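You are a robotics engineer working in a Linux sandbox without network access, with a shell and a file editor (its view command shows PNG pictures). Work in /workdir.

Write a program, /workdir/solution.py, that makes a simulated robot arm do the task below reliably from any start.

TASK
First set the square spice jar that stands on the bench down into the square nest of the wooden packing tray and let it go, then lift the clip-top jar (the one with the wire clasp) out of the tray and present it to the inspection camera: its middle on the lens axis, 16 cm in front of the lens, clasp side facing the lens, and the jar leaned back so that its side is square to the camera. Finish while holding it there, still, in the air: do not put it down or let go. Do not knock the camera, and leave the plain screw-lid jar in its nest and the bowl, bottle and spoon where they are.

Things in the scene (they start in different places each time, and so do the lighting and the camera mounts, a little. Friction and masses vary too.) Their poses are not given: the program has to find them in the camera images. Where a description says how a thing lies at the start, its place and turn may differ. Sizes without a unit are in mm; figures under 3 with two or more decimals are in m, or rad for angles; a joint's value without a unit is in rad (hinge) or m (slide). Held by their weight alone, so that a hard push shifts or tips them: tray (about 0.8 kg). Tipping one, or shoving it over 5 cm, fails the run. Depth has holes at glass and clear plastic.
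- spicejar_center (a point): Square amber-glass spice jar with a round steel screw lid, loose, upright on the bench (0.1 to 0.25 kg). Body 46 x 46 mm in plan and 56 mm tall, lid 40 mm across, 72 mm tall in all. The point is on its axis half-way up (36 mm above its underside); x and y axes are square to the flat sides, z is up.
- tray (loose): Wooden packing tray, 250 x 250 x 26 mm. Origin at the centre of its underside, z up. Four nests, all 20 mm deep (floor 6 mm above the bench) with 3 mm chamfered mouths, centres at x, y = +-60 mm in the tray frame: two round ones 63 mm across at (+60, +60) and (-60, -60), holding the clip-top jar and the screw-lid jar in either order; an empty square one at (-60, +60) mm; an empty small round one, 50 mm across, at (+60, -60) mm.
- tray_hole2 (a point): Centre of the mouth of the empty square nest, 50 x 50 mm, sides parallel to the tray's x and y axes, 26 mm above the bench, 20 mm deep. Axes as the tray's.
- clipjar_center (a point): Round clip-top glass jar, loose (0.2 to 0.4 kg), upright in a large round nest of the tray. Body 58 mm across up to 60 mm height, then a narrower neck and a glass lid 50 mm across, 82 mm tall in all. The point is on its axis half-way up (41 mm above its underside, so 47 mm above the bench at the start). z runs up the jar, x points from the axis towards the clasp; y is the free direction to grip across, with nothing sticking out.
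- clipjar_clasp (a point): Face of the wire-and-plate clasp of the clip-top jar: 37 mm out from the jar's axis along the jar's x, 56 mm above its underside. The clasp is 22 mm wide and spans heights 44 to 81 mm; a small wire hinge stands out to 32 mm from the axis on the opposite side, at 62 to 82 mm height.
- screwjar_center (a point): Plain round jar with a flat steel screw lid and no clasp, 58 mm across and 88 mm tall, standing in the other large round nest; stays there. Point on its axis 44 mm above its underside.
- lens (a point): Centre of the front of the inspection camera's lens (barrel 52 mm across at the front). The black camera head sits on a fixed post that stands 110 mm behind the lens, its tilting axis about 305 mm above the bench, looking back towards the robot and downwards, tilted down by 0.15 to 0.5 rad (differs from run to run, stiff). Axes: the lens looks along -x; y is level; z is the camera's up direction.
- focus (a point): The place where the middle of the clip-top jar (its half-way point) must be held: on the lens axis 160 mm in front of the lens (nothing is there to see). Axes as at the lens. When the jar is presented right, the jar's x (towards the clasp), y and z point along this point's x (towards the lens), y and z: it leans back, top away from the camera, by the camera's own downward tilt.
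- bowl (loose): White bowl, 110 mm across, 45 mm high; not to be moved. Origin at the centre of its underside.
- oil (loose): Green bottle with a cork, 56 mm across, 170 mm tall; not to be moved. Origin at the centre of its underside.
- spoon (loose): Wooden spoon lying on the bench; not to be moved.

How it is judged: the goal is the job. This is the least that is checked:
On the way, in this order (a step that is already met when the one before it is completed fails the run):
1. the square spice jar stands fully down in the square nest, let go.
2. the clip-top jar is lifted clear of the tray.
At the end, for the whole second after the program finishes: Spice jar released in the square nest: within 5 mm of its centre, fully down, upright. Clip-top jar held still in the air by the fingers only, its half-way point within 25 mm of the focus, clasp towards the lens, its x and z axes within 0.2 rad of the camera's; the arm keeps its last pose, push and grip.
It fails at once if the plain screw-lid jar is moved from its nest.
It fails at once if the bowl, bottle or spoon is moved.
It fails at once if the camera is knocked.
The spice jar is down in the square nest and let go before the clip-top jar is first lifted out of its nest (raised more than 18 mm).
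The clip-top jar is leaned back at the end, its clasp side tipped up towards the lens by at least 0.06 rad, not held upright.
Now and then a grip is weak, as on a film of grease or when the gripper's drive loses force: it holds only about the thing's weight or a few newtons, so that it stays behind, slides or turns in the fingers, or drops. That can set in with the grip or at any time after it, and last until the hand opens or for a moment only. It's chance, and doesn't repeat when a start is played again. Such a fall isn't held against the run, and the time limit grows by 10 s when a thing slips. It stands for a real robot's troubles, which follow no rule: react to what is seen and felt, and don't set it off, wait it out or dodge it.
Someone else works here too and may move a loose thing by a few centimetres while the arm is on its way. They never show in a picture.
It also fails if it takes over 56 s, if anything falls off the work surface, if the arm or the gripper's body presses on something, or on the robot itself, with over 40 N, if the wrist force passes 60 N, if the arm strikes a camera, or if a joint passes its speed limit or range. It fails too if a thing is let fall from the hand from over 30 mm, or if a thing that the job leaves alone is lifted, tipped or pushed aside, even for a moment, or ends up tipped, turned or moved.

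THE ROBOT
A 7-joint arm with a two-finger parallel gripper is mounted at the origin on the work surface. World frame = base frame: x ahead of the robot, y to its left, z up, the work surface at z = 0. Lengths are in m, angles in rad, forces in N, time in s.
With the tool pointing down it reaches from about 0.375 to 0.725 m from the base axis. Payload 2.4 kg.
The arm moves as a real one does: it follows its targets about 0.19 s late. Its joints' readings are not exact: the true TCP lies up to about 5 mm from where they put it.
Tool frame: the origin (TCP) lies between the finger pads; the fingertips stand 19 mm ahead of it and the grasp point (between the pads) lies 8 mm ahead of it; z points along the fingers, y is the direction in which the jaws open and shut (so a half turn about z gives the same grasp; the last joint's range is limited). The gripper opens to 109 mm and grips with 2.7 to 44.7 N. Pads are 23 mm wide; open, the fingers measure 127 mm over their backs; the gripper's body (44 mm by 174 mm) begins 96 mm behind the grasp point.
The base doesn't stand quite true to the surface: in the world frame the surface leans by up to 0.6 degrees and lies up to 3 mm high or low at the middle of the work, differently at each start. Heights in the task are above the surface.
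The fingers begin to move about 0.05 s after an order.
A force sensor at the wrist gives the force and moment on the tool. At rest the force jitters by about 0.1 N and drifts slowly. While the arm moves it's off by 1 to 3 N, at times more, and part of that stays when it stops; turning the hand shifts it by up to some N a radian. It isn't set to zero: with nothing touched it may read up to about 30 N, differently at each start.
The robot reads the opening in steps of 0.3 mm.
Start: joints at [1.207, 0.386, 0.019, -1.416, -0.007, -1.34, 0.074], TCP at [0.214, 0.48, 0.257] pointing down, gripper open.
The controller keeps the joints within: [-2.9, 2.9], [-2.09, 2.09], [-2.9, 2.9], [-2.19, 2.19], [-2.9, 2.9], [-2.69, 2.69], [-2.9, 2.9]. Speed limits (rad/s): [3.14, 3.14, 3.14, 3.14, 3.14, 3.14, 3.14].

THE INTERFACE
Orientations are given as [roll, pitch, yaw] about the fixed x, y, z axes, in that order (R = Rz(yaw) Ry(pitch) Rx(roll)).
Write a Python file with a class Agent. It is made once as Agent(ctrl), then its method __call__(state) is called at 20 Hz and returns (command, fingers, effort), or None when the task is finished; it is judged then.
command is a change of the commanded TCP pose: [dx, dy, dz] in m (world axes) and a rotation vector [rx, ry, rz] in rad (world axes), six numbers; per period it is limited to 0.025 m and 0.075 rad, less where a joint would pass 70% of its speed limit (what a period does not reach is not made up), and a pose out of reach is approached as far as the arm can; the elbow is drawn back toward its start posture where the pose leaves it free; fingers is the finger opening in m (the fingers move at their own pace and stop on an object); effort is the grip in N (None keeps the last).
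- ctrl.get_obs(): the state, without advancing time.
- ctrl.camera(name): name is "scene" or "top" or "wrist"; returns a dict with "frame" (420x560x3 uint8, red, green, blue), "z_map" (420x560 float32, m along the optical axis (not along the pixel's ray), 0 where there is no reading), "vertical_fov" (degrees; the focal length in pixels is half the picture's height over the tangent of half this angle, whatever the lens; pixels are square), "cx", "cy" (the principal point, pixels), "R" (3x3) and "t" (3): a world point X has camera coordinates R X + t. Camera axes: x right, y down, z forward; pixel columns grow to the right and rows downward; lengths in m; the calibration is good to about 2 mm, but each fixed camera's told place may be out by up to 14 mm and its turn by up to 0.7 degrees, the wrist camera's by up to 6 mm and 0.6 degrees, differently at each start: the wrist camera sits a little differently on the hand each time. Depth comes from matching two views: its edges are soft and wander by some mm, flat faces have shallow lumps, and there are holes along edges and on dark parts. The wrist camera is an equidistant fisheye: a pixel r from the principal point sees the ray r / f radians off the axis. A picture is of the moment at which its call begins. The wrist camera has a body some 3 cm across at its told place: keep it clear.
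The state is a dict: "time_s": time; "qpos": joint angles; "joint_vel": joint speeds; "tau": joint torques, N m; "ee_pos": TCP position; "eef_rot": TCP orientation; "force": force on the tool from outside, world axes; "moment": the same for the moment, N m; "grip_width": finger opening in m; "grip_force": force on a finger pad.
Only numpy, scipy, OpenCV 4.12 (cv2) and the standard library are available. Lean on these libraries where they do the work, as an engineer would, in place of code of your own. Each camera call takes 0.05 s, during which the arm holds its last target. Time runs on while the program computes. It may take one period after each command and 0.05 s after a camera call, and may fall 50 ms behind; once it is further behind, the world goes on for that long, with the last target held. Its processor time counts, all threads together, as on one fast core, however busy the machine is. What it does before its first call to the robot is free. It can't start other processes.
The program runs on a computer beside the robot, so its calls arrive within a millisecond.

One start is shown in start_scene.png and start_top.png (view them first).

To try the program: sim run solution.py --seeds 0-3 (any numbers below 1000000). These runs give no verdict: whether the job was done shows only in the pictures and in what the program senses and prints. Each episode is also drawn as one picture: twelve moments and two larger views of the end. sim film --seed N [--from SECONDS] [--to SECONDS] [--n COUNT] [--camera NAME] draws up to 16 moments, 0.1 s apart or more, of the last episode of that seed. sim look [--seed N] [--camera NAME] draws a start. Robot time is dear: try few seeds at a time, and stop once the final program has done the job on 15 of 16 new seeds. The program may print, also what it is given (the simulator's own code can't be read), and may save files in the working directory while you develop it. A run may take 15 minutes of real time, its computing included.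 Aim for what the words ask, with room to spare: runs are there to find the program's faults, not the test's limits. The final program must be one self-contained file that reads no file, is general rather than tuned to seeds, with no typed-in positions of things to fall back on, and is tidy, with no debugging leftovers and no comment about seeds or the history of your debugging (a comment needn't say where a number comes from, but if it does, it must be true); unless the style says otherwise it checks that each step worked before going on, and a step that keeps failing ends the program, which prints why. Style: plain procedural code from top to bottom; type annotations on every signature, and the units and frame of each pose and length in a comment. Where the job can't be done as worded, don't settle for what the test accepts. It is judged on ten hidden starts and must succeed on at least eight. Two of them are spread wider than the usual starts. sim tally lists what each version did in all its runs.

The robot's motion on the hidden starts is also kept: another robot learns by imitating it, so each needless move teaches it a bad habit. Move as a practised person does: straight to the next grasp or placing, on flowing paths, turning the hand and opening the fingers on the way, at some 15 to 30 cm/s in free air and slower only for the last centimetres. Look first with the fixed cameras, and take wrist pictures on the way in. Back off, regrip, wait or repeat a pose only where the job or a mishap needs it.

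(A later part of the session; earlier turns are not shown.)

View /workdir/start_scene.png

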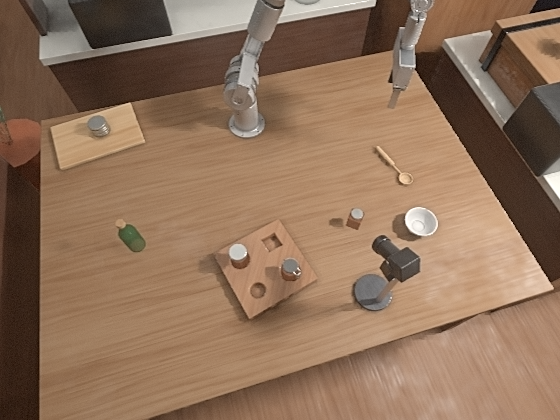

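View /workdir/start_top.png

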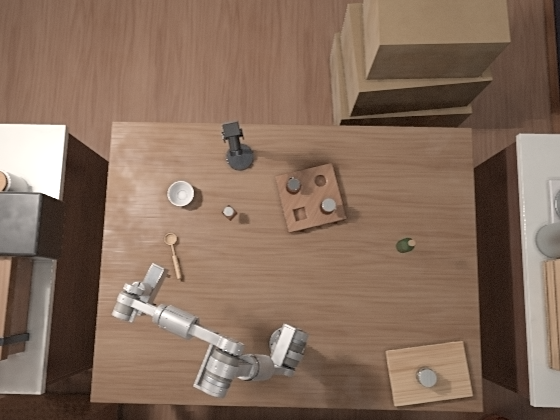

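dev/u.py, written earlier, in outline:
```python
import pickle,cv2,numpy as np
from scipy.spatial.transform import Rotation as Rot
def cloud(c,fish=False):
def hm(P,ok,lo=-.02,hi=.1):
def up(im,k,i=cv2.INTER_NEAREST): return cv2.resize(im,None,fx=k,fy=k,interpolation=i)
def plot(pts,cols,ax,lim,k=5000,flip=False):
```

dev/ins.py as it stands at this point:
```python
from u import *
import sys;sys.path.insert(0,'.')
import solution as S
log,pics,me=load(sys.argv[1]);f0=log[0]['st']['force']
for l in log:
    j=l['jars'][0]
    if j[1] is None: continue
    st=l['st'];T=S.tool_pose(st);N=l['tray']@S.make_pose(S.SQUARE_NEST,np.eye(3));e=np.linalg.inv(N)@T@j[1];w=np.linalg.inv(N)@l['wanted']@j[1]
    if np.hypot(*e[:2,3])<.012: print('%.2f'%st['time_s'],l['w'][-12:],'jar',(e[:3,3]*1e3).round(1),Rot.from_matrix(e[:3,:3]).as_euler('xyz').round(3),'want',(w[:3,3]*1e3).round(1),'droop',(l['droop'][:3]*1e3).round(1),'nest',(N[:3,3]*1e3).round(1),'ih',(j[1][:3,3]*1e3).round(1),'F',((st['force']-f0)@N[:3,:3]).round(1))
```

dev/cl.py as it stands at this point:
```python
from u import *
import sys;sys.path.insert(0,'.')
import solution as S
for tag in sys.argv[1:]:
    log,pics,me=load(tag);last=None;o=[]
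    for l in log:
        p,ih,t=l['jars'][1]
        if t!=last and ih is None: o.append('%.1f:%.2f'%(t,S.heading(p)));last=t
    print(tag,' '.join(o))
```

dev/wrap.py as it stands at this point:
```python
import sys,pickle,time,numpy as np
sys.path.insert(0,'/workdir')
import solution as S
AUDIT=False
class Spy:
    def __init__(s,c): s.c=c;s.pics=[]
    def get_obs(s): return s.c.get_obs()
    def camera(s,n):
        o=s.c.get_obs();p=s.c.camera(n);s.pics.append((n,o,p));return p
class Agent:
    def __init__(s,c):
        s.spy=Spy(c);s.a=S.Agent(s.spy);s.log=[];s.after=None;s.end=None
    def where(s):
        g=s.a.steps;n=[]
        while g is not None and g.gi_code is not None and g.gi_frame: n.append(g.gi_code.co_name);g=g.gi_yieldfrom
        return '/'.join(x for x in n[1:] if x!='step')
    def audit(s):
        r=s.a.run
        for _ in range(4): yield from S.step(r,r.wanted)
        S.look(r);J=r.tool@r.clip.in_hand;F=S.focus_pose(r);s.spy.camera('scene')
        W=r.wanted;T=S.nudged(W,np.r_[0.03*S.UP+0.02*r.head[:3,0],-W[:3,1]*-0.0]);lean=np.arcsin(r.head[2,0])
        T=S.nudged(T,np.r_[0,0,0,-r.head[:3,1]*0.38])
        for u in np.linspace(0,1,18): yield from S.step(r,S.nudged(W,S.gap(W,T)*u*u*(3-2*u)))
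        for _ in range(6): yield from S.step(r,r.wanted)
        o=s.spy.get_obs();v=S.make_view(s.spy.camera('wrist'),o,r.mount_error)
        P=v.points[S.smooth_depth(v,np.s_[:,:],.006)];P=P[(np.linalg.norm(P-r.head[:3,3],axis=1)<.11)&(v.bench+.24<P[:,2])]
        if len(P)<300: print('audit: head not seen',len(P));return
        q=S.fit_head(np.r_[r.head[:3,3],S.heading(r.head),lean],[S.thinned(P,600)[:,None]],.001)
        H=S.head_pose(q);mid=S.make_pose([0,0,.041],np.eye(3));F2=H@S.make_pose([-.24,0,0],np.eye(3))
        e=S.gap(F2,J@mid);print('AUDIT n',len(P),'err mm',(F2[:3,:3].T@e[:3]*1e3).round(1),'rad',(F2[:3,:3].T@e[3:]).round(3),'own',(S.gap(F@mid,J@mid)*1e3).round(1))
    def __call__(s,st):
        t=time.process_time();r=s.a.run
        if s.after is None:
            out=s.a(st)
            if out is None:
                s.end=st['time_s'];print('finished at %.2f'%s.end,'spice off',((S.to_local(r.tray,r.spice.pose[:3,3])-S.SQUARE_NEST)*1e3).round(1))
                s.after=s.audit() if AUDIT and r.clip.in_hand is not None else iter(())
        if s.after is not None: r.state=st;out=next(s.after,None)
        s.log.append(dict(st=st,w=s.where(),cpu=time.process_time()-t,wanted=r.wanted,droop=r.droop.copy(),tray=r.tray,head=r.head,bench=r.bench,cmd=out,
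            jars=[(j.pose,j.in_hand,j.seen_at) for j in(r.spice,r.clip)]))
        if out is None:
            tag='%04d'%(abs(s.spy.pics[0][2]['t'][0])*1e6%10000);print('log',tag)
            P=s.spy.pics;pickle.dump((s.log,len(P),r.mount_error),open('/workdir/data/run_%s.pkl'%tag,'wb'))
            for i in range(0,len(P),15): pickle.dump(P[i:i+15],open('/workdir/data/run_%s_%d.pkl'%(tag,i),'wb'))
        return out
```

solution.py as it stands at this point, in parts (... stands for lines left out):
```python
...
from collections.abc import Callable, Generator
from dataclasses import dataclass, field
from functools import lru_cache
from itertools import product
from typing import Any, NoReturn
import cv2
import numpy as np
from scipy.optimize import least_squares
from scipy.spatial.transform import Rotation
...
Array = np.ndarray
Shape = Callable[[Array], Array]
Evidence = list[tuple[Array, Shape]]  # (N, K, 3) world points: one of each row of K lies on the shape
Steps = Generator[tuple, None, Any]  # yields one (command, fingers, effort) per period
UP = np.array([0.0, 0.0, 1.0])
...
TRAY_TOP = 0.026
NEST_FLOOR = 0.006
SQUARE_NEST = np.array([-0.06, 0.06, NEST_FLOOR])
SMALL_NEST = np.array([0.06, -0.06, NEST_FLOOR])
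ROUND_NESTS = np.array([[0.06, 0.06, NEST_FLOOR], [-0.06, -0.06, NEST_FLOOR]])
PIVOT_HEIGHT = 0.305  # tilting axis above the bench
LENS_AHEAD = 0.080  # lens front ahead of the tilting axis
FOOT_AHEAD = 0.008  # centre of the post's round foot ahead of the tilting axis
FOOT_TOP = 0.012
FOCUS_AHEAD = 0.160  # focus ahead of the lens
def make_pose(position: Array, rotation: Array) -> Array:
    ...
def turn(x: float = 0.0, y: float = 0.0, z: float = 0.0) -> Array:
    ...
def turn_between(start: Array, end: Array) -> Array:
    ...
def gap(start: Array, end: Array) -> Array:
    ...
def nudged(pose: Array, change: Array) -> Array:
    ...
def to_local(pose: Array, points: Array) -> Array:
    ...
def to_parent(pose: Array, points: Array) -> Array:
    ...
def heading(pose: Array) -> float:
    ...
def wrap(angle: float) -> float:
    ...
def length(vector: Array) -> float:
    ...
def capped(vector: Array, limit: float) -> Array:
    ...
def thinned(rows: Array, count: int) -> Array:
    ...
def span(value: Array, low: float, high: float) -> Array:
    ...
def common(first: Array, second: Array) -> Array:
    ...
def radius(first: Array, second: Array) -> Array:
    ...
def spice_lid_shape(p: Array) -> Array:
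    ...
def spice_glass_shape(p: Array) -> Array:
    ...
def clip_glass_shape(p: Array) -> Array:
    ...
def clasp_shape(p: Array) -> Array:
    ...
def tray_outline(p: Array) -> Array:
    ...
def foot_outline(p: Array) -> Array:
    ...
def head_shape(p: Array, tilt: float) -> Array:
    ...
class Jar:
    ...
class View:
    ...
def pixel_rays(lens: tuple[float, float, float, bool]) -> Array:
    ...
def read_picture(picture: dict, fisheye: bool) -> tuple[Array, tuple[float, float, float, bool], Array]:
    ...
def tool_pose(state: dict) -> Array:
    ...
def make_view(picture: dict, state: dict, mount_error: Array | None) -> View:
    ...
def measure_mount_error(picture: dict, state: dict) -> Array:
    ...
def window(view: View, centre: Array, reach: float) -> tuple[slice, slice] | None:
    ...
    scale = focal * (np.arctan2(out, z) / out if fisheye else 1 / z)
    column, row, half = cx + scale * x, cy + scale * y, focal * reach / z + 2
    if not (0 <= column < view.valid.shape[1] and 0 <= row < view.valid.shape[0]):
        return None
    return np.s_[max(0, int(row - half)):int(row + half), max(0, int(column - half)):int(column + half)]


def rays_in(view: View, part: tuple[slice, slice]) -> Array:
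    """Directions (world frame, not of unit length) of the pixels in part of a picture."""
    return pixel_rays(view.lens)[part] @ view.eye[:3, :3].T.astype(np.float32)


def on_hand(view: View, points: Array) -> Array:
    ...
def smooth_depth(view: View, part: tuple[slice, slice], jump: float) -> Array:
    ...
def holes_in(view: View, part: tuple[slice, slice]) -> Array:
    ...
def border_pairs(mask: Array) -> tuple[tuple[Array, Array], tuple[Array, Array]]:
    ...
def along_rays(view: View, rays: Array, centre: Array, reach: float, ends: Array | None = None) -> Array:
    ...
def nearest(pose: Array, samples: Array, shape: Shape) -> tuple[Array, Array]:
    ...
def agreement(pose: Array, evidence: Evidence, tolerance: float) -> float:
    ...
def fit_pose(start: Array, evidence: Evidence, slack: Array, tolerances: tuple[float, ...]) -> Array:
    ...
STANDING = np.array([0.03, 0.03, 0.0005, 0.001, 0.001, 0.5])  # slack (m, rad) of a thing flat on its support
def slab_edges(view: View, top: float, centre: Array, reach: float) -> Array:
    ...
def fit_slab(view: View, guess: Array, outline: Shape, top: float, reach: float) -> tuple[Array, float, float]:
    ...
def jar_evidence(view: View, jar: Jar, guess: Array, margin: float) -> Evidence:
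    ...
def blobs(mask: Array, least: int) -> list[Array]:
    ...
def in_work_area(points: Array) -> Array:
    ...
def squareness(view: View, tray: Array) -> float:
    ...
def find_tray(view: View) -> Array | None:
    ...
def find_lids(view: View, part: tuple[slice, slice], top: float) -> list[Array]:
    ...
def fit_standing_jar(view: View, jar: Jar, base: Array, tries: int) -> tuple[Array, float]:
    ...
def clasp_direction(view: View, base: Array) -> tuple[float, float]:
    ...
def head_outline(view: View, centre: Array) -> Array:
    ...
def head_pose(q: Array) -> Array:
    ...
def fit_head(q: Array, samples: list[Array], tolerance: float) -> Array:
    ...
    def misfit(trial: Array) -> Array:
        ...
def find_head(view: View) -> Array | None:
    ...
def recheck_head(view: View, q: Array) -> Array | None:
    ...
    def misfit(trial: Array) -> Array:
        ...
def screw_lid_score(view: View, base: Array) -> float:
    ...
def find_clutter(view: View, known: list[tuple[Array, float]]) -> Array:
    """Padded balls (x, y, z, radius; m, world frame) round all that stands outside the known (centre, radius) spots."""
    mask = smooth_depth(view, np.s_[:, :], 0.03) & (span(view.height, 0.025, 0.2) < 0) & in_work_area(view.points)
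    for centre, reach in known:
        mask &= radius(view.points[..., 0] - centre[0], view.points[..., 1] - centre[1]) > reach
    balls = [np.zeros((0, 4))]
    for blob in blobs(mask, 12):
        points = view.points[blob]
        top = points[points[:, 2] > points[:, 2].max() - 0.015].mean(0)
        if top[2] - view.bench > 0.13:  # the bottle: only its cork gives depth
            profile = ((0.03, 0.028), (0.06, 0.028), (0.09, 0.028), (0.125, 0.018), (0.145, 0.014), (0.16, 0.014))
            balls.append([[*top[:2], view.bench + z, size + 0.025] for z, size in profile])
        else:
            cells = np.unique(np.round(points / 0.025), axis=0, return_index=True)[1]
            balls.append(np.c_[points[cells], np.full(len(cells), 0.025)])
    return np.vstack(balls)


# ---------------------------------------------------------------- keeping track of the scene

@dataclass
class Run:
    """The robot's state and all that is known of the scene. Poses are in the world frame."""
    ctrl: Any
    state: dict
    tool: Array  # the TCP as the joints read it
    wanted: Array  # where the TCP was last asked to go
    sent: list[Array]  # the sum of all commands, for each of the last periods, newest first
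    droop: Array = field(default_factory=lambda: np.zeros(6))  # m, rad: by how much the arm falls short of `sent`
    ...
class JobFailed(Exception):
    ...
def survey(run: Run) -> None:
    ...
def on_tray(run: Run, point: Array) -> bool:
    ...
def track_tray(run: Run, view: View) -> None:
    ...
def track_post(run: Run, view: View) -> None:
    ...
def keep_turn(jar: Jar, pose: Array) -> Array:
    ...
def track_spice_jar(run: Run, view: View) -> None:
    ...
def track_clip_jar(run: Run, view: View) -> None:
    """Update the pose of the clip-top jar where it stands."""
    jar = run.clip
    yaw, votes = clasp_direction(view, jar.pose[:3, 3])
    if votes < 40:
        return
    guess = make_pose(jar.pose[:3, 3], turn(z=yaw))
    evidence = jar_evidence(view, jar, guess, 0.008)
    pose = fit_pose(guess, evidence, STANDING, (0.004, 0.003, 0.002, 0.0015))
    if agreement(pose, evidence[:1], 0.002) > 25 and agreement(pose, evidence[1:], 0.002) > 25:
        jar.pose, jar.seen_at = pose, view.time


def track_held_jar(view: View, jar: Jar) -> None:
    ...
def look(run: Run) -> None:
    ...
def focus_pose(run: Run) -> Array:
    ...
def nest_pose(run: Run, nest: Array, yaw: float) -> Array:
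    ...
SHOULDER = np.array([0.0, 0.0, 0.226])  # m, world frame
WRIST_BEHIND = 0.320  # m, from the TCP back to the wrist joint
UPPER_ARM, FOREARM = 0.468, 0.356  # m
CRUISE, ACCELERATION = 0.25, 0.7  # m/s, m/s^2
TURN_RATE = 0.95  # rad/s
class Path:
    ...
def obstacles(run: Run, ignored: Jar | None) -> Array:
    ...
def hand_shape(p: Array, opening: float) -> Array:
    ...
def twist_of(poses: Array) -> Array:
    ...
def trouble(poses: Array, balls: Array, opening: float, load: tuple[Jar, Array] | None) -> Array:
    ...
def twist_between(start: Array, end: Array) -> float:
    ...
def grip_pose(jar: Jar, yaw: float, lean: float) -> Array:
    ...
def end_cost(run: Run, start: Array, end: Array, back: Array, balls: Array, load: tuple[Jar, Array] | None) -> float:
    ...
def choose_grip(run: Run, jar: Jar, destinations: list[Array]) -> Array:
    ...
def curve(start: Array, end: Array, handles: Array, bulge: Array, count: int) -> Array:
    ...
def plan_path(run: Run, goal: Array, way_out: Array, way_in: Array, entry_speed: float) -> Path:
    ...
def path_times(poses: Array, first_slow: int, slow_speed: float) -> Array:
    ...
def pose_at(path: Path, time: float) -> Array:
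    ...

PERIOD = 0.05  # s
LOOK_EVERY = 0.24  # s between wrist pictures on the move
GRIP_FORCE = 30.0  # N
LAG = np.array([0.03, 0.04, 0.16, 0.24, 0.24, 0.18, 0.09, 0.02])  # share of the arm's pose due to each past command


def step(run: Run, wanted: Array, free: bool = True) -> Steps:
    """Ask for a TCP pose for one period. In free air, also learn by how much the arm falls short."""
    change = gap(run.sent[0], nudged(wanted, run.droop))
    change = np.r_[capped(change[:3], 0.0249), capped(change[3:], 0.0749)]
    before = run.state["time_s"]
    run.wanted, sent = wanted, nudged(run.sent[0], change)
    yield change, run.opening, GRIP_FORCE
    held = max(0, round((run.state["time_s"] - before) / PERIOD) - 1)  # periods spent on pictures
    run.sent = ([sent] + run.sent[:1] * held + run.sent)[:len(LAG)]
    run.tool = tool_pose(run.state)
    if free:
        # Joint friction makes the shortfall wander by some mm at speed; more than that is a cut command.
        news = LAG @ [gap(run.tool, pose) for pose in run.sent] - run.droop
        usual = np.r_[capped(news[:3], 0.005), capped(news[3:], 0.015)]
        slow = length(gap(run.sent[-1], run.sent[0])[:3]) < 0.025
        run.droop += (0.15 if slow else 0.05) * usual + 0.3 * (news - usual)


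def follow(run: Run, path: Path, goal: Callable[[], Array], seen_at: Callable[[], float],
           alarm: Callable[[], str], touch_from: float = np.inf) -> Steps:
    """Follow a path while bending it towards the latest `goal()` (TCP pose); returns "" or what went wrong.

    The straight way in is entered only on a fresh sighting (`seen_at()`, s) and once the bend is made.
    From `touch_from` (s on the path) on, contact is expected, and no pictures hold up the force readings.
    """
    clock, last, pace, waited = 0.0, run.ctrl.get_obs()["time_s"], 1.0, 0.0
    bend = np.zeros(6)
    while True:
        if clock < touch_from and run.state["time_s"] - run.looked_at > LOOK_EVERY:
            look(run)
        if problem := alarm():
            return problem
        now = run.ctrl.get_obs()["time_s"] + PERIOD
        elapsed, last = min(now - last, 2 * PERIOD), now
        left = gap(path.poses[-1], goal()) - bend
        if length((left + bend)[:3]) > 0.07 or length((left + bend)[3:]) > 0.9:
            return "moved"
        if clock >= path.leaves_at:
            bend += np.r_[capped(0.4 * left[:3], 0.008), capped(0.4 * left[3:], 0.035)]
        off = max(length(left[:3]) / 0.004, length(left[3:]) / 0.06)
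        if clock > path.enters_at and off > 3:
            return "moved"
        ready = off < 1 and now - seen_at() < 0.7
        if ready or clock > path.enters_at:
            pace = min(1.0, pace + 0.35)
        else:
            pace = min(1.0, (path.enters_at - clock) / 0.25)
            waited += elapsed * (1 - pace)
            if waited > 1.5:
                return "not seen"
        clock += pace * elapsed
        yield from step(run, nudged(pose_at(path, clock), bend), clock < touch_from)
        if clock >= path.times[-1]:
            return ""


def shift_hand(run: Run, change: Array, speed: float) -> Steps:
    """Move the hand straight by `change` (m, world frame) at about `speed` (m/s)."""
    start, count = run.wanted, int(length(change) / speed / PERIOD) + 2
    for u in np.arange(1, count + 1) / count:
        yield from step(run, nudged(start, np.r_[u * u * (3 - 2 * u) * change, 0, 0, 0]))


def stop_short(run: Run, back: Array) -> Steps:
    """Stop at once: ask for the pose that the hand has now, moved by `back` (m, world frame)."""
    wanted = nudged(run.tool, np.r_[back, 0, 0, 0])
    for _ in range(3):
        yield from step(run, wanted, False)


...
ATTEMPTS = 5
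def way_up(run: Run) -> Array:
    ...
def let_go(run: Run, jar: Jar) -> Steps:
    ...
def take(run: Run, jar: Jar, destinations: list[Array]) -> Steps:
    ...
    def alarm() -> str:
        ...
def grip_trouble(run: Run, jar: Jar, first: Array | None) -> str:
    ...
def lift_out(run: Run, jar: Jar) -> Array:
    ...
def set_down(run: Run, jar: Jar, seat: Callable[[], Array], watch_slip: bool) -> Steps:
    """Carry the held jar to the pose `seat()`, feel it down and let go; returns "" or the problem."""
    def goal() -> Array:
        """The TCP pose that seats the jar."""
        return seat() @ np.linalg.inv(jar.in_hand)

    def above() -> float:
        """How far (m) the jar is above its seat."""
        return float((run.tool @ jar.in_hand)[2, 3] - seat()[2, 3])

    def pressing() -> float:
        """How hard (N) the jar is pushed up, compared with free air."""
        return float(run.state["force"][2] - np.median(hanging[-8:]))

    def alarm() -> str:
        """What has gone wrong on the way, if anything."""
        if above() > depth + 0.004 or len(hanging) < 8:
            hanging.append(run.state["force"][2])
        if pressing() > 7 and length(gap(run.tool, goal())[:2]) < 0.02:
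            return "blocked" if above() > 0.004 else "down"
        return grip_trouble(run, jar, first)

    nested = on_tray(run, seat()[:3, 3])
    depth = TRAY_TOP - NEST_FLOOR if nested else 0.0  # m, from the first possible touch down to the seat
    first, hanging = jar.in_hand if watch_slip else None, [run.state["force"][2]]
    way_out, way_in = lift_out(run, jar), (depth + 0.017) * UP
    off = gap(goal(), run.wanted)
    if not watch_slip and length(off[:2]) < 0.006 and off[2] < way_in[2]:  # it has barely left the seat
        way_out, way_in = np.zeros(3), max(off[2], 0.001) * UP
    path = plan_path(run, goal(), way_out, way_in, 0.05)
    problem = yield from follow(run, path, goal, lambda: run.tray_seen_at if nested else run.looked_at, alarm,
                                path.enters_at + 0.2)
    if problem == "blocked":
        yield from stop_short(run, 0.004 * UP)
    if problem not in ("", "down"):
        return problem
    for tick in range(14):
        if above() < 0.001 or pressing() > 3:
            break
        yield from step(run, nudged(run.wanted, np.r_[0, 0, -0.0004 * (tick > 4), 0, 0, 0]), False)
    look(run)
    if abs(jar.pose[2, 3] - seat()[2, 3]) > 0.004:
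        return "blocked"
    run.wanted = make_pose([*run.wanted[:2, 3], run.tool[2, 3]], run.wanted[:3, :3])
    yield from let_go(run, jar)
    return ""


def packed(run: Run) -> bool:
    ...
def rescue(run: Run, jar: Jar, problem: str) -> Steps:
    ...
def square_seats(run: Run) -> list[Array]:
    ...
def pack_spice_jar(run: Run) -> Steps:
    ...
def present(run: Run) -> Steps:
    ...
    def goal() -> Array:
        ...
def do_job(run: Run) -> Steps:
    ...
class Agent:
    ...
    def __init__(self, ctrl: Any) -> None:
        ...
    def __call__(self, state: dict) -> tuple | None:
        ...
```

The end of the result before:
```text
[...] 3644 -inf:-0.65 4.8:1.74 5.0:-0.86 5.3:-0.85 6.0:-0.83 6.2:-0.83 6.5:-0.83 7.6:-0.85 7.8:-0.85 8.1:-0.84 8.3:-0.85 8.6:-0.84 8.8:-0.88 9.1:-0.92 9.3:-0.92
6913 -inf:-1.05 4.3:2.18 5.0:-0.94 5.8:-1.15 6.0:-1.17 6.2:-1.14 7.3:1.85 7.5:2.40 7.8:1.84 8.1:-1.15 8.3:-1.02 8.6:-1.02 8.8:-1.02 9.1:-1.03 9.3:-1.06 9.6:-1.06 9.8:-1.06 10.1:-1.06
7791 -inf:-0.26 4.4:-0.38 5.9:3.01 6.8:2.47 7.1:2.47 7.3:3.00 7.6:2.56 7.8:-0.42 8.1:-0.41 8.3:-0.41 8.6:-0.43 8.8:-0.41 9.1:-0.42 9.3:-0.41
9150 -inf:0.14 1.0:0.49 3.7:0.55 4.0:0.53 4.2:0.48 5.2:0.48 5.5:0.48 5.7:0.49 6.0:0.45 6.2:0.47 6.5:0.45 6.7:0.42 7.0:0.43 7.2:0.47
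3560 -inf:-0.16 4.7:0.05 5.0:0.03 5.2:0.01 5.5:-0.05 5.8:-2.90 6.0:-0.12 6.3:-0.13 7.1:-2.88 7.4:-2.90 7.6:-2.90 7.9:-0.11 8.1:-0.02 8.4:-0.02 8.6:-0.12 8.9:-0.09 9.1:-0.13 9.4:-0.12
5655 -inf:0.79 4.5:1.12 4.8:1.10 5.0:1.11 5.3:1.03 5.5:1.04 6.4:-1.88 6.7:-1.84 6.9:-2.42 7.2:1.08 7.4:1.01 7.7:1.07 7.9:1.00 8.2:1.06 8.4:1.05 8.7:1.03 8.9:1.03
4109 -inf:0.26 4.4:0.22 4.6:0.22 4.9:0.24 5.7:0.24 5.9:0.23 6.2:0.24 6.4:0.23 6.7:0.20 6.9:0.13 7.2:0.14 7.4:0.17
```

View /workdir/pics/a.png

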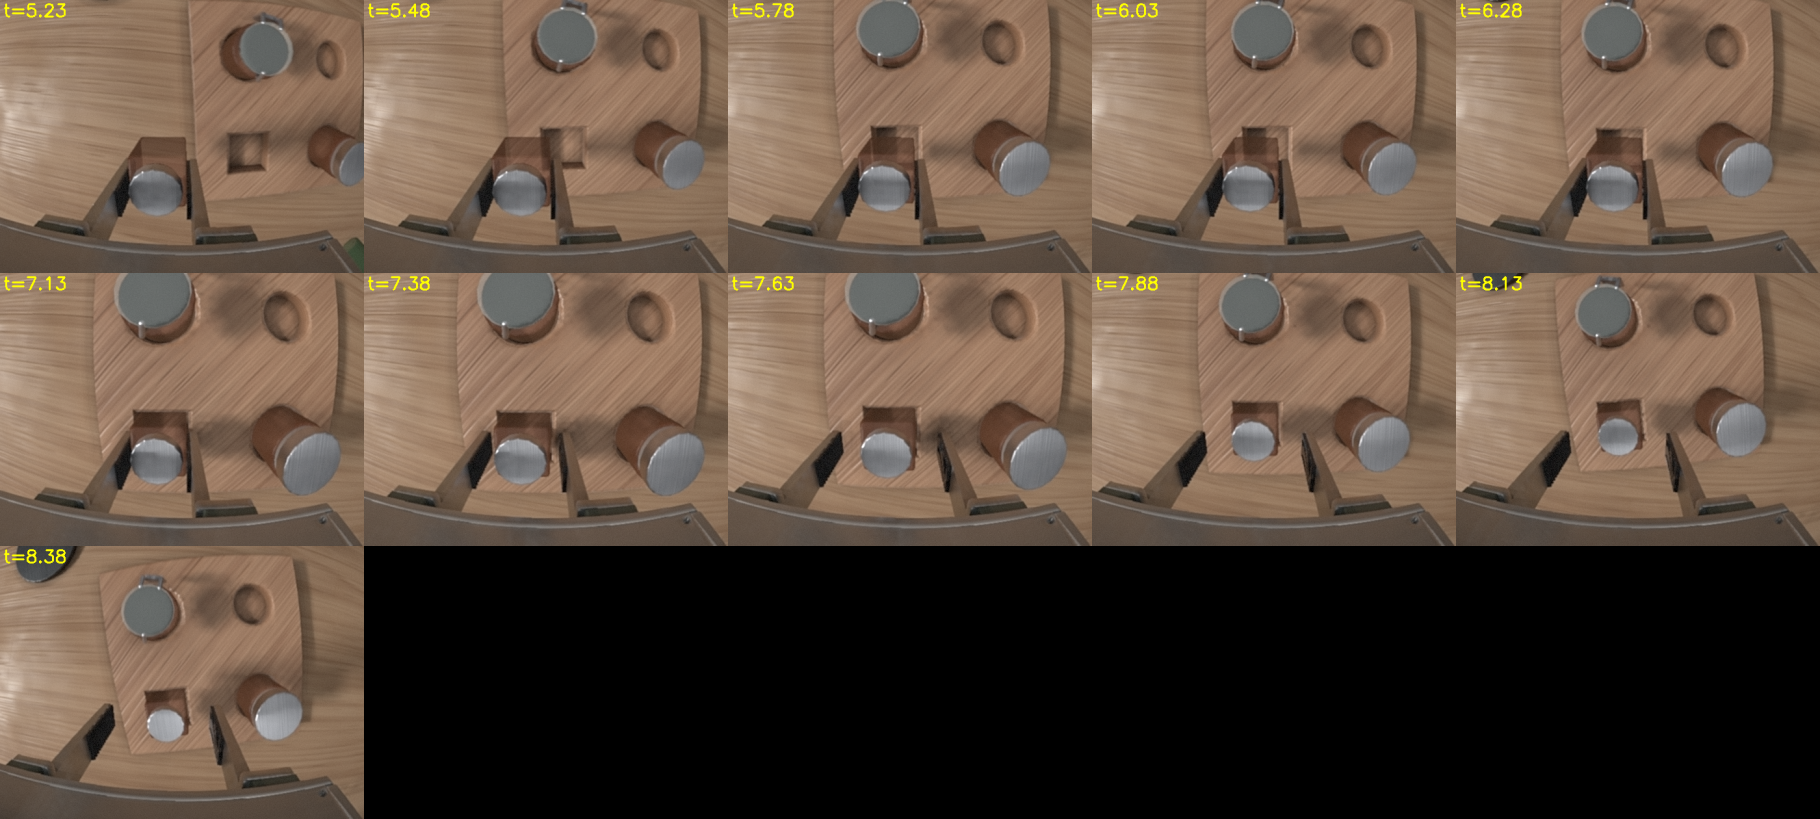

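```bash
cd /workdir; cat > dev/lag2.py <<'E'
from u import *
import sys;sys.path.insert(0,'.')
import solution as S
D=[]
for tag in '3644 6913 7791 9150 3560 5655 4109 6901'.split():
    log=pickle.load(open(f'data/run_{tag}.pkl','rb'))[0];log=[l for l in log if l['cmd'] is not None]
    sent=[log[0]['st']['ee_pos']]*8;rows=[];rim=None
    for a,b in zip(log,log[1:]):
        held=max(0,round((b['st']['time_s']-a['st']['time_s'])/.05)-1);sent=([sent[0]+a['cmd'][0][:3]]+sent[:1]*held+sent)[:8]
        rows.append((b['st']['time_s'],S.LAG@np.array(sent)-b['st']['ee_pos'],sent[1]-sent[5],b['st']['ee_pos']))
        j=b['jars'][0]
        if rim is None and j[1] is not None:
            e=S.to_local(b['tray'],(S.tool_pose(b['st'])@j[1])[:3,3])-S.SQUARE_NEST
            if np.hypot(*e[:2])<.01 and e[2]<(.023 if tag!='6901' else .036): rim=len(rows)-1
    D.append((tag,rows,rim))
    p=rows[rim][3];Rz=S.turn(z=np.arctan2(p[1],p[0]))
    print(tag,'r=%.2f'%np.hypot(*p[:2]),' '.join('%4.1f,%4.1f|'%tuple((rows[i][1]@Rz)[:2]*1e3) for i in range(rim-14,rim+1)))
for g in(0.03,.1,.15,.25,.4):
  for v0 in (.004,.012):
    E=[]
    for tag,rows,rim in D:
        d=np.zeros(3);H=[];pp=rows[0][3]
        for t,r,v,p in rows:
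            d=S.turn(z=np.arctan2(p[1],p[0])-np.arctan2(pp[1],pp[0]))@d;pp=p
            n=r-d;n=n-v*(v@n)/(v@v+v0**2);d=d+g*n;H.append(d)
        E.append((rows[rim][1]-H[rim-4])[:2]*1e3)
    print(g,v0,np.abs(E).max(1).round(1))
E
python3 dev/lag2.py
```

```text
3644 r=0.62 -3.7, 3.1| -2.9, 3.5| -3.4, 2.9| -4.5, 3.4| -3.4, 5.9| -2.9, 6.0| -3.4, 6.2| -2.3, 4.7| -2.1, 3.1| -2.6, 2.1| -3.9, 1.2| -4.7, 0.7| -4.5, 0.5| -4.3, 0.5| -4.1, 0.4|
6913 r=0.53 -2.8, 3.0| -2.5, 2.0| -3.4, 2.0| -3.0, 3.8| -2.6, 3.6| -2.8, 3.9| -2.1, 3.6| -2.0, 3.2| -2.4, 3.2| -3.3, 2.7| -4.5, 2.2| -4.7, 1.6| -4.4, 1.0| -4.2, 0.3| -4.0,-0.5|
7791 r=0.55 -2.4, 2.4| -3.4, 1.7| -4.2, 1.1| -3.3, 1.6| -1.7, 3.9| -2.1, 4.1| -2.2, 4.3| -1.1, 4.4| -0.8, 3.6| -1.2, 2.9| -1.9, 2.0| -3.2, 1.4| -4.1, 1.0| -4.2, 0.6| -4.1, 0.2|
9150 r=0.48  0.4,-1.0|  1.0,-1.0|  0.5,-2.0| -1.0, 0.7|  0.1, 1.7|  0.3, 0.2|  0.5, 0.8| -0.5, 0.1| -1.1,-0.2| -1.2,-0.0| -1.1, 0.2| -1.0, 0.4| -1.0, 0.4| -0.9, 0.3| -0.9, 0.3|
3560 r=0.53 -1.9, 1.7| -3.4, 1.0| -3.5, 0.8| -3.2,-0.3| -3.2,-1.2| -3.5,-0.1| -3.4, 0.4| -3.4, 1.3| -3.4, 2.7| -3.2, 2.6| -3.3, 2.2| -3.4, 1.9| -3.3, 1.8| -3.2, 1.7| -3.2, 1.6|
5655 r=0.48 -2.3, 1.7| -1.2, 0.3| -1.9,-0.4| -3.0, 1.7| -1.7, 2.3| -1.1, 1.2| -1.4, 1.9| -1.1, 0.8| -1.3,-0.1| -2.0,-0.4| -3.1,-0.7| -4.3,-0.9| -4.4,-1.3| -4.1,-1.4| -3.9,-1.4|
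4109 r=0.55 -2.7, 2.1| -2.6, 1.2| -3.7, 0.9| -3.6, 2.6| -2.8, 2.7| -2.9, 3.4| -2.8, 3.1| -1.9, 2.3| -1.7, 1.7| -2.6, 1.4| -4.8, 1.2| -4.0, 1.1| -3.0, 0.9| -3.1, 0.9| -3.1, 0.8|
6901 r=0.58 -1.9, 1.6| -1.8, 2.6| -0.4, 3.7|  0.2, 3.8| -0.9, 1.5| -0.4, 1.4| -0.5, 1.2| -0.7, 1.4| -0.3, 3.1|  0.3, 5.5|  0.2, 3.8| -0.4, 3.0| -0.2, 2.1| -0.7, 1.3| -2.0, 0.7|
0.03 0.004 [2.7 2.6 2.5 0.7 1.4 3.3 1.4 1.9]
0.03 0.012 [2.7 2.6 2.5 0.7 1.4 3.3 1.4 1.9]
0.1 0.004 [2.2 3.5 2.8 0.7 0.8 3.2 1.5 1.8]
0.1 0.012 [2.2 3.4 2.7 0.6 0.5 3.1 1.4 1.8]
0.15 0.004 [2.1 3.5 3.  0.5 0.5 3.  1.4 2. ]
0.15 0.012 [2.1 3.4 2.8 0.4 0.3 2.9 1.3 2. ]
0.25 0.004 [2.  3.3 2.8 0.2 0.4 2.6 1.1 2.3]
0.25 0.012 [1.9 3.2 2.6 0.2 0.2 2.6 1.  2.3]
0.4 0.004 [1.6 3.1 2.7 0.1 0.5 2.2 0.8 2.6]
0.4 0.012 [1.6 3.  2.9 0.1 0.4 2.2 0.8 2.6]
```

```bash
cd /workdir; python3 - <<'E'
s=open('solution.py').read()
def rep(a,b,n=1):
    global s
    assert s.count(a)>=1,a
    s=s.replace(a,b)
a=s.index("def step(");b=s.index("def shift_hand")
s=s[:a]+'''def step(run: Run, wanted: Array, free: bool = True) -> Steps:
    """Ask for a TCP pose for one period. In free air, also learn by how much the arm falls short."""
    radial = turn(z=np.arctan2(wanted[1, 3], wanted[0, 3]))  # axes: outward, sideways, up
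    change = gap(run.sent[0], nudged(wanted, (run.droop @ radial.T).ravel()))
    change = np.r_[capped(change[:3], 0.0249), capped(change[3:], 0.0749)]
    before = run.state["time_s"]
    run.wanted, sent = wanted, nudged(run.sent[0], change)
    yield change, run.opening, GRIP_FORCE
    held = max(0, round((run.state["time_s"] - before) / PERIOD) - 1)  # periods spent on pictures
    run.sent = ([sent] + run.sent[:1] * held + run.sent)[:len(LAG)]
    run.tool = tool_pose(run.state)
    if not free:
        return
    # Along an axis in motion the lag is not known well enough to learn from, unless a command was cut short.
    news = (LAG @ [gap(run.tool, pose) for pose in run.sent]).reshape(2, 3) @ radial - run.droop
    motion = gap(run.sent[-1], run.sent[0]).reshape(2, 3) @ radial
    usual = np.clip(news, -USUAL_DROOP, USUAL_DROOP)
    run.droop += 0.25 * usual / (1 + (motion / USUAL_DROOP) ** 2) + 0.3 * (news - usual)


def follow(run: Run, path: Path, goal: Callable[[], Array], seen_at: Callable[[], float],
           alarm: Callable[[], str], touch_depth: float | None = None) -> Steps:
    """Follow a path while bending it towards the latest `goal()` (TCP pose); returns "" or what went wrong.

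    The straight way in is entered only on a fresh sighting (`seen_at()`, s) and once the bend is made.
    If something may be touched from `touch_depth` (m) above the goal, the hand slows there until it is
    in line, and takes no pictures, which would hold up the force readings.
    """
    clock, last, pace, waited = 0.0, run.ctrl.get_obs()["time_s"], 1.0, 0.0
    bend = np.zeros(6)
    while True:
        to_touch = np.inf  # m
        if touch_depth is not None and clock > path.enters_at:
            to_touch = gap(goal(), run.wanted)[2] - touch_depth
        if to_touch > 0.014 and run.state["time_s"] - run.looked_at > LOOK_EVERY:
            look(run)
        if problem := alarm():
            return problem
        now = run.ctrl.get_obs()["time_s"] + PERIOD
        elapsed, last = min(now - last, 2 * PERIOD), now
        left = gap(path.poses[-1], goal()) - bend
        if length((left + bend)[:3]) > 0.07 or length((left + bend)[3:]) > 0.9:
            return "moved"
        if clock >= path.leaves_at:
            bend += np.r_[capped(0.4 * left[:3], 0.008), capped(0.4 * left[3:], 0.035)]
        off = max(length(left[:3]) / 0.004, length(left[3:]) / 0.06)
        if clock > path.enters_at and off > 3:
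            return "moved"
        if -0.003 < to_touch < 0.008:
            pace = np.clip(2 - length(gap(run.tool, goal())[:2]) / 0.001, 0.25, 1.0)
        elif clock > path.enters_at or (off < 1 and now - seen_at() < 0.7):
            pace = min(1.0, pace + 0.35)
        else:
            pace = min(1.0, (path.enters_at - clock) / 0.25)
            waited += elapsed * (1 - pace)
            if waited > 1.5:
                return "not seen"
        clock += pace * elapsed
        yield from step(run, nudged(pose_at(path, clock), bend), to_touch > -0.008)
        if clock >= path.times[-1]:
            return ""


'''+s[s.index("def stop_short"):]
rep("droop: Array = field(default_factory=lambda: np.zeros(6))  # m, rad: by how much the arm falls short of `sent`",
"# By how much the arm falls short of `sent`: a shift (m) and a turn (rad), in outward, sideways and up axes.\n    droop: Array = field(default_factory=lambda: np.zeros((2, 3)))")
rep("\n\n\ndef step(","\nUSUAL_DROOP = np.array([[0.006], [0.02]])  # m, rad: what weight and joint friction can account for\n\n\ndef step(")
rep("(depth + 0.017) * UP","(depth + 0.024) * UP")
rep('''alarm,
                                path.enters_at + 0.2)''','''alarm, depth)''')
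rep("way_out, way_in, 0.05)","way_out, way_in, 0.06)")
rep('''    yaw, votes = clasp_direction(view, jar.pose[:3, 3])
    if votes < 40:''','''    ring = np.array([[0.04 * np.cos(angle), 0.04 * np.sin(angle), 0.075] for angle in np.arange(8) * np.pi / 4])
    if not all(in_sight(view, point) for point in jar.pose[:3, 3] + ring):  # the hinge could pass for a hidden clasp
        return
    yaw, votes = clasp_direction(view, jar.pose[:3, 3])
    if votes < 40:''')
rep('''def rays_in(''','''def in_sight(view: View, point: Array) -> bool:
    """Whether a point (m, world frame) is in the picture and not behind the palm."""
    part = window(view, point, 0.0)
    return part is not None and not (view.height[part] > point[2] - view.bench + 0.07).any()


def rays_in(''')
open('solution.py','w').write(s)
s=open('dev/wrap.py').read()
s=s.replace("class Spy:",'''PUSH=True
_let=S.let_go
def let_go(run,jar):
    if PUSH and jar is run.spice:
        W=S.nudged(run.wanted,np.r_[0,0,.003,0,0,0])
        for ax,sg in((0,1),(0,-1),(1,1),(1,-1)):
            T=S.nudged(W,np.r_[run.tray[:3,ax]*sg*.005,0,0,0])
            for _ in range(11): yield from S.step(run,T,False)
            S.look(run);print('push',ax,sg,((S.to_local(run.tray,jar.pose[:3,3])-S.SQUARE_NEST)*1e3).round(1),run.state['force'].round(1))
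        for _ in range(8): yield from S.step(run,S.nudged(W,np.r_[0,0,-.003,0,0,0]),False)
    yield from _let(run,jar)
S.let_go=let_go
class Spy:''').replace("droop=r.droop.copy()","droop=r.droop.ravel().copy()")
open('dev/wrap.py','w').write(s)
E
sim run dev/wrap.py --seeds 4-5;  for t in 3644 6913; do python3 dev/ins.py $t | head -22| cut -c1-190; echo; done; python3 dev/cl.py 3644 6913
```

```text
seed 4: ran (21.35 s, 0.15 s of it while the program computed)
  peaks (forces smoothed over 0.04 s; joint_speed as a share of its limit): {'wrist_N': 10.01, 'joint_speed': 0.27}
  printed:
    push 0 1 [ 1.7 -0.2  0.2] [-14.1   0.4  -1.2]
    push 0 -1 [-1.1 -0.5  1.3] [-9.3 -1.4 -6.2]
    push 1 1 [1.7 1.5 1.8] [-12.2  -2.5  -5.4]
    push 1 -1 [ 2.7 -1.1  0.4] [-11.2   3.5  -4.9]
    9.4 s, spice jar: not seated
    push 0 1 [ 1.8 -0.4  2.7] [-13.9   0.6  -6. ]
    push 0 -1 [-1.7 -1.2  3.5] [-8.5 -0.9 -5.9]
    push 1 1 [2.3 1.9 3.9] [-12.6  -2.6  -6. ]
    push 1 -1 [ 3.  -1.2  3.2] [-12.    2.3  -5.5]
    finished at 19.94 spice off [ 1.  -1.5  0.1]
    log 3644
seed 5: ran (16.91 s, 0.11 s of it while the program computed)
  peaks (forces smoothed over 0.04 s; joint_speed as a share of its limit): {'wrist_N': 15.43, 'joint_speed': 0.35}
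  printed:
    push 0 1 [ 0.1 -2.6  0.5] [  0.  -10.4  -1.7]
    push 0 -1 [-1.6 -1.1  3.1] [  5.4 -12.5  -3.7]
    push 1 1 [1.  1.8 2.9] [  1.7 -14.3  -4. ]
    push 1 -1 [ 2.  -1.   1.8] [ 3.8 -8.3 -3.9]
    10.2 s, clip-top jar: moved
    finished at 15.56 spice off [ 1.8 -1.1  0.2]
    log 6913
seed 4 drawn, picture: /workdir/pics/film_27_4.png
seed 5 drawn, picture: /workdir/pics/film_27_5.png
2 run
5.39 _down/follow jar [-2.4  1.7 48.9] [ 0.002 -0.003  0.013] want [ 0.2 -0.1 34.1] droop [-2.7  2.  -2.6] nest [ 601.1 -165.9   12.6] ih [ 0.3 -0.3 45.8] F [-0.6 -0.2 -2.1]
5.44 _down/follow jar [-1.2  0.5 45.4] [ 0.002 -0.002  0.007] want [ 0.1 -0.1 31.1] droop [-2.7  2.1 -2.6] nest [ 601.1 -165.9   12.6] ih [ 0.3 -0.3 45.8] F [-0.6  0.4 -2.1]
5.49 _down/follow jar [-0.2  0.3 41.9] [ 0.003 -0.001  0.004] want [ 0.1 -0.  28.1] droop [-2.6  2.  -2.6] nest [ 601.1 -165.9   12.6] ih [ 0.3 -0.3 45.8] F [ 0.6  0.7 -2.7]
5.54 _down/follow jar [ 0.8  0.7 38.8] [ 0.004 -0.001  0.003] want [ 0.  -0.  25.2] droop [-2.8  1.9 -2.6] nest [ 601.1 -165.9   12.6] ih [ 0.3 -0.3 45.8] F [ 0.   0.7 -2.9]
5.59 _down/follow jar [ 1.9  1.1 35.7] [ 0.004 -0.002  0.002] want [ 0.  -0.  24.4] droop [-3.2  1.6 -2.5] nest [ 601.1 -165.9   12.6] ih [ 0.3 -0.3 45.8] F [ 0.6  1.7 -1.8]
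5.64 _down/follow jar [ 2.3  1.4 32.4] [ 0.003 -0.002  0.002] want [ 0.  -0.  23.7] droop [-3.6  1.4 -2.5] nest [ 601.1 -165.9   12.6] ih [ 0.3 -0.3 45.8] F [ 0.5  1.8 -1.8]
5.69 _down/follow jar [ 1.8  1.5 29.1] [ 0.003 -0.001  0.002] want [ 0.  -0.  22.9] droop [-3.8  1.2 -2.5] nest [ 601.1 -165.9   12.6] ih [ 0.3 -0.3 45.8] F [ 0.8  0.8 -2. ]
5.74 _down/follow jar [ 1.2  1.6 26.4] [0.002 0.001 0.002] want [ 0.  -0.  22.2] droop [-3.9  1.  -2.4] nest [ 601.1 -165.9   12.6] ih [ 0.3 -0.3 45.8] F [ 1.   0.7 -1.8]
5.79 _down/follow jar [ 0.7  1.3 24.5] [0.001 0.001 0.001] want [ 0.  -0.  20.5] droop [-3.9  0.9 -2.4] nest [ 601.1 -165.9   12.6] ih [ 0.3 -0.3 45.8] F [-0.1  0.9 -1.8]
5.84 _down/follow jar [ 0.3  1.  23.1] [0.001 0.002 0.001] want [ 0.  -0.  17.7] droop [-3.8  0.8 -2.3] nest [ 601.1 -165.9   12.6] ih [ 0.3 -0.3 45.8] F [-0.   0.8 -2. ]
5.89 _down/follow jar [ 0.1  0.7 21.9] [0.    0.002 0.001] want [ 0.  -0.  14.7] droop [-3.8  0.7 -2.2] nest [ 601.1 -165.9   12.6] ih [ 0.3 -0.3 45.8] F [-0.1  0.5 -2.2]
5.94 _down/follow jar [-0.   0.5 20.6] [0.    0.002 0.001] want [ 0.  -0.  11.7] droop [-3.8  0.7 -2.1] nest [ 601.1 -165.9   12.6] ih [ 0.3 -0.3 45.8] F [-0.1  0.7 -1.9]
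5.99 _down/follow jar [-0.1  0.2 18.8] [-0.     0.002  0.   ] want [ 0.  -0.   8.7] droop [-3.8  0.8 -2.1] nest [ 601.1 -165.9   12.6] ih [ 0.3 -0.3 45.8] F [ 0.2  0.7 -1.8]
6.04 _down/follow jar [-0.2  0.  16.6] [-0.     0.001  0.   ] want [ 0.  -0.   5.7] droop [-3.8  0.8 -2.1] nest [ 601.1 -165.9   12.6] ih [ 0.3 -0.3 45.8] F [ 0.5  1.1 -2.4]
6.09 _down/follow jar [-0.3 -0.2 14. ] [-0.     0.002 -0.   ] want [ 0.  -0.   3.2] droop [-3.8  0.8 -2.1] nest [ 601.1 -165.9   12.6] ih [ 0.3 -0.3 45.8] F [ 0.3  1.2 -2.1]
6.14 _down/follow jar [-0.4 -0.2 11.3] [-0.     0.002 -0.   ] want [ 0.  -0.   1.7] droop [-3.8  0.8 -2.1] nest [ 601.1 -165.9   12.6] ih [ 0.3 -0.3 45.8] F [ 0.4  0.9 -3. ]
6.19 _down/follow jar [-0.5 -0.3  8.5] [-0.     0.002 -0.   ] want [ 0.  -0.   0.2] droop [-3.8  0.8 -2.1] nest [ 601.1 -165.9   12.6] ih [ 0.3 -0.3 45.8] F [-0.5  1.  -1.9]
6.24 _down/follow jar [-0.6 -0.3  5.8] [-0.     0.002 -0.   ] want [ 0. -0. -0.] droop [-3.8  0.8 -2.1] nest [ 601.1 -165.9   12.6] ih [ 0.3 -0.3 45.8] F [-0.1  0.9 -1.9]
6.29 jar/set_down jar [-0.6 -0.4  3.4] [-0.     0.002 -0.   ] want [ 0. -0. -0.] droop [-3.8  0.8 -2.1] nest [ 601.1 -165.9   12.6] ih [ 0.3 -0.3 45.8] F [-0.3  0.6 -1.9]
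6.34 jar/set_down jar [-0.7 -0.3  1.5] [-0.     0.002 -0.   ] want [ 0. -0. -0.] droop [-3.8  0.8 -2.1] nest [ 601.1 -165.9   12.6] ih [ 0.3 -0.3 45.8] F [-0.1  0.4 -2.4]
6.39 _down/let_go jar [-0.2  0.   0.2] [-0.004  0.002 -0.007] want [5.5 0.4 3.2] droop [-3.8  0.8 -2.1] nest [ 600.4 -166.1   12.5] ih [ 0.3 -0.2 45.9] F [ 0.3  0.4 -2.1]
6.49 _down/let_go jar [ 0.1 -0.2 -0. ] [-0.005  0.002 -0.003] want [5.5 0.4 3.2] droop [-3.8  0.8 -2.1] nest [ 600.4 -166.1   12.5] ih [ 0.3 -0.2 45.9] F [-0.1  1.4  6.5]

5.16 _down/follow jar [-4.4  4.7 52.1] [-0.002  0.005 -0.006] want [-0.3  0.2 35.6] droop [-3.6  2.3 -1.5] nest [ 516.5 -134.2    6.9] ih [ 0.4 -0.3 45.8] F [ 2.4 -0.8 -0.8]
5.21 _down/follow jar [-3.5  1.8 49. ] [-0.001  0.005 -0.021] want [-0.2  0.1 32.5] droop [-3.5  2.3 -1.5] nest [ 516.5 -134.2    6.9] ih [ 0.4 -0.3 45.8] F [ 0.8 -1.  -0.7]
5.26 _down/follow jar [-2.1  0.2 45.8] [-0.002  0.005 -0.025] want [-0.1  0.1 29.5] droop [-3.4  2.4 -1.5] nest [ 516.5 -134.2    6.9] ih [ 0.4 -0.3 45.8] F [ 1.1 -0.6 -1.3]
5.31 _down/follow jar [ 0.1 -0.  42.4] [-0.001  0.001 -0.025] want [-0.1  0.  26.4] droop [-3.6  2.4 -1.6] nest [ 516.5 -134.2    6.9] ih [ 0.4 -0.3 45.8] F [ 2.7 -1.  -2.2]
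5.36 _down/follow jar [ 0.5  0.5 38.6] [ 0.     0.001 -0.021] want [-0.   0.  23.4] droop [-3.8  2.3 -1.6] nest [ 516.5 -134.2    6.9] ih [ 0.4 -0.3 45.8] F [ 0.7  0.6 -1.9]
5.41 _down/follow jar [ 0.5  0.9 34.9] [ 0.001  0.001 -0.017] want [-0.   0.  20.4] droop [-4.   2.2 -1.6] nest [ 516.5 -134.2    6.9] ih [ 0.4 -0.3 45.8] F [ 1.2  0.4 -2. ]
5.46 _down/follow jar [ 0.4  1.4 31.4] [ 0.001  0.002 -0.012] want [-0.   0.  18.8] droop [-4.   1.9 -1.6] nest [ 516.5 -134.2    6.9] ih [ 0.4 -0.3 45.8] F [ 0.9  0.3 -2.7]
5.51 _down/follow jar [ 0.3  2.1 27.9] [ 0.001  0.002 -0.008] want [-0.  0. 18.] droop [-4.   1.5 -1.6] nest [ 516.5 -134.2    6.9] ih [ 0.4 -0.3 45.8] F [ 0.4 -0.5 -1.3]
5.56 _down/follow jar [ 0.1  3.  24.8] [ 0.     0.003 -0.004] want [-0.   0.  17.3] droop [-3.9  1.  -1.5] nest [ 516.5 -134.2    6.9] ih [ 0.4 -0.3 45.8] F [ 1.6 -0.3 -2. ]
5.61 _down/follow jar [-0.   3.9 22. ] [ 0.001  0.003 -0.   ] want [-0.   0.  16.5] droop [-3.8  0.4 -1.5] nest [ 516.5 -134.2    6.9] ih [ 0.4 -0.3 45.8] F [ 1.1  0.9 -2.7]
5.66 _down/follow jar [-0.3  3.1 20.1] [0.001 0.004 0.002] want [-0.   0.  14.7] droop [-3.7  0.  -1.5] nest [ 516.5 -134.2    6.9] ih [ 0.4 -0.3 45.8] F [ 0.  -0.4  2.9]
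5.71 _down/follow jar [ 0.   1.9 18.6] [-0.     0.002  0.001] want [-0.   0.  11.9] droop [-3.8 -0.  -1.5] nest [ 516.5 -134.2    6.9] ih [ 0.4 -0.3 45.8] F [ 1.6 -0.7 -1.1]
5.76 _down/follow jar [-0.4  1.3 17.2] [0.    0.003 0.   ] want [-0.   0.   8.9] droop [-3.7 -0.  -1.4] nest [ 516.5 -134.2    6.9] ih [ 0.4 -0.3 45.8] F [ 0.6 -0.1 -1.5]
5.81 _down/follow jar [-0.6  0.6 15.7] [ 0.     0.003 -0.   ] want [-0.   0.   5.9] droop [-3.7 -0.  -1.4] nest [ 516.5 -134.2    6.9] ih [ 0.4 -0.3 45.8] F [ 0.5 -0.8 -0.6]
5.86 _down/follow jar [-0.5 -0.1 13.8] [-0.     0.002 -0.001] want [-0.   0.   3.3] droop [-3.7 -0.  -1.4] nest [ 516.5 -134.2    6.9] ih [ 0.4 -0.3 45.8] F [ 0.7 -0.4 -0.4]
5.91 _down/follow jar [-0.4 -0.4 11.5] [ 0.     0.002 -0.002] want [-0.   0.   1.8] droop [-3.7 -0.  -1.4] nest [ 516.5 -134.2    6.9] ih [ 0.4 -0.3 45.8] F [ 0.2  0.3 -0.7]
5.96 _down/follow jar [-0.5 -0.3  9. ] [ 0.001  0.002 -0.002] want [-0.   0.   0.3] droop [-3.7 -0.  -1.4] nest [ 516.5 -134.2    6.9] ih [ 0.4 -0.3 45.8] F [ 0.5  0.4 -0.7]
6.01 _down/follow jar [-0.9 -0.3  6.4] [ 0.001  0.003 -0.003] want [-0.  0.  0.] droop [-3.7 -0.  -1.4] nest [ 516.5 -134.2    6.9] ih [ 0.4 -0.3 45.8] F [ 0.8  0.2 -1.7]
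6.06 jar/set_down jar [-1.4 -0.4  4.1] [ 0.001  0.004 -0.003] want [-0.  0.  0.] droop [-3.7 -0.  -1.4] nest [ 516.5 -134.2    6.9] ih [ 0.4 -0.3 45.8] F [ 1.4  0.2 -1.6]
6.11 jar/set_down jar [-1.7 -0.3  2.1] [ 0.001  0.005 -0.003] want [-0.  0.  0.] droop [-3.7 -0.  -1.4] nest [ 516.5 -134.2    6.9] ih [ 0.4 -0.3 45.8] F [ 0.5  0.6 -2. ]
6.16 _down/let_go jar [-0.3 -1.5  0.7] [0.004 0.003 0.02 ] want [ 6.1 -1.2  3.7] droop [-3.7 -0.  -1.4] nest [ 515.8 -133.3    6.9] ih [ 0.8  0.1 45.8] F [ 0.8  0.8 -1.4]
6.26 _down/let_go jar [ 0.  -1.6  0.4] [0.004 0.003 0.019] want [ 6.1 -1.2  3.7] droop [-3.7 -0.  -1.4] nest [ 515.8 -133.3    6.9] ih [ 0.8  0.1 45.8] F [-1.7  3.1 14.4]

3644 -inf:-0.65 5.0:-0.85 5.3:-0.84 6.4:-0.85 7.0:-0.85 7.6:-0.85 8.2:-0.86 8.8:-0.84 9.4:-0.84 9.6:-0.84 9.9:-0.85 10.1:-0.85 10.7:-0.85 11.0:-0.85 11.2:-0.85 11.5:-0.85 12.5:-0.86 13.1:-0.85 13.7:-0.85 14.3:-0.85 14.9:-0.87 15.5:-0.85 15.7:-0.86 16.0:-0.85 16.2:-0.87 16.5:-0.87 16.7:-0.94 17.0:-0.92 17.2:-0.95
6913 -inf:-1.05 4.6:2.33 10.2:-1.05 10.4:-1.04 10.7:-1.08 10.9:-1.07 11.2:-1.00 11.4:-1.05 11.7:-1.05 11.9:-1.05 12.2:-1.03 12.4:-1.04
Traceback (most recent call last):
  File "/workdir/dev/ins.py", line 9, in <module>
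    if np.hypot(*e[:2,3])<.012: print('%.2f'%st['time_s'],l['w'][-12:],'jar',(e[:3,3]*1e3).round(1),Rot.from_matrix(e[:3,:3]).as_euler('xyz').round(3),'want',(w[:3,3]*1e3).round(1),'droop',(l['droop'][:3]*1e3).round(1),'nest',(N[:3,3]*1e3).round(1),'ih',(j[1][:3,3]*1e3).round(1),'F',((st['force']-f0)@N[:3,:3]).round(1))
                                ~~~~~^^^^^^^^^^^^^^^^^^^^^^^^^^^^^^^^^^^^^^^^^^^^^^^^^^^^^^^^^^^^^^^^^^^^^^^^^^^^^^^^^^^^^^^^^^^^^^^^^^^^^^^^^^^^^^^^^^^^^^^^^^^^^^^^^^^^^^^^^^^^^^^^^^^^^^^^^^^^^^^^^^^^^^^^^^^^^^^^^^^^^^^^^^^^^^^^^^^^^^^^^^^^^^^^^^^^^^^^^^^^^^^^^^^^^^^^^^^^^^^^^^^^^^^^^^^^^^^^^^^^^^^^^^^^^^^^^^^^^^^^^^^^
BrokenPipeError: [Errno 32] Broken pipe
```

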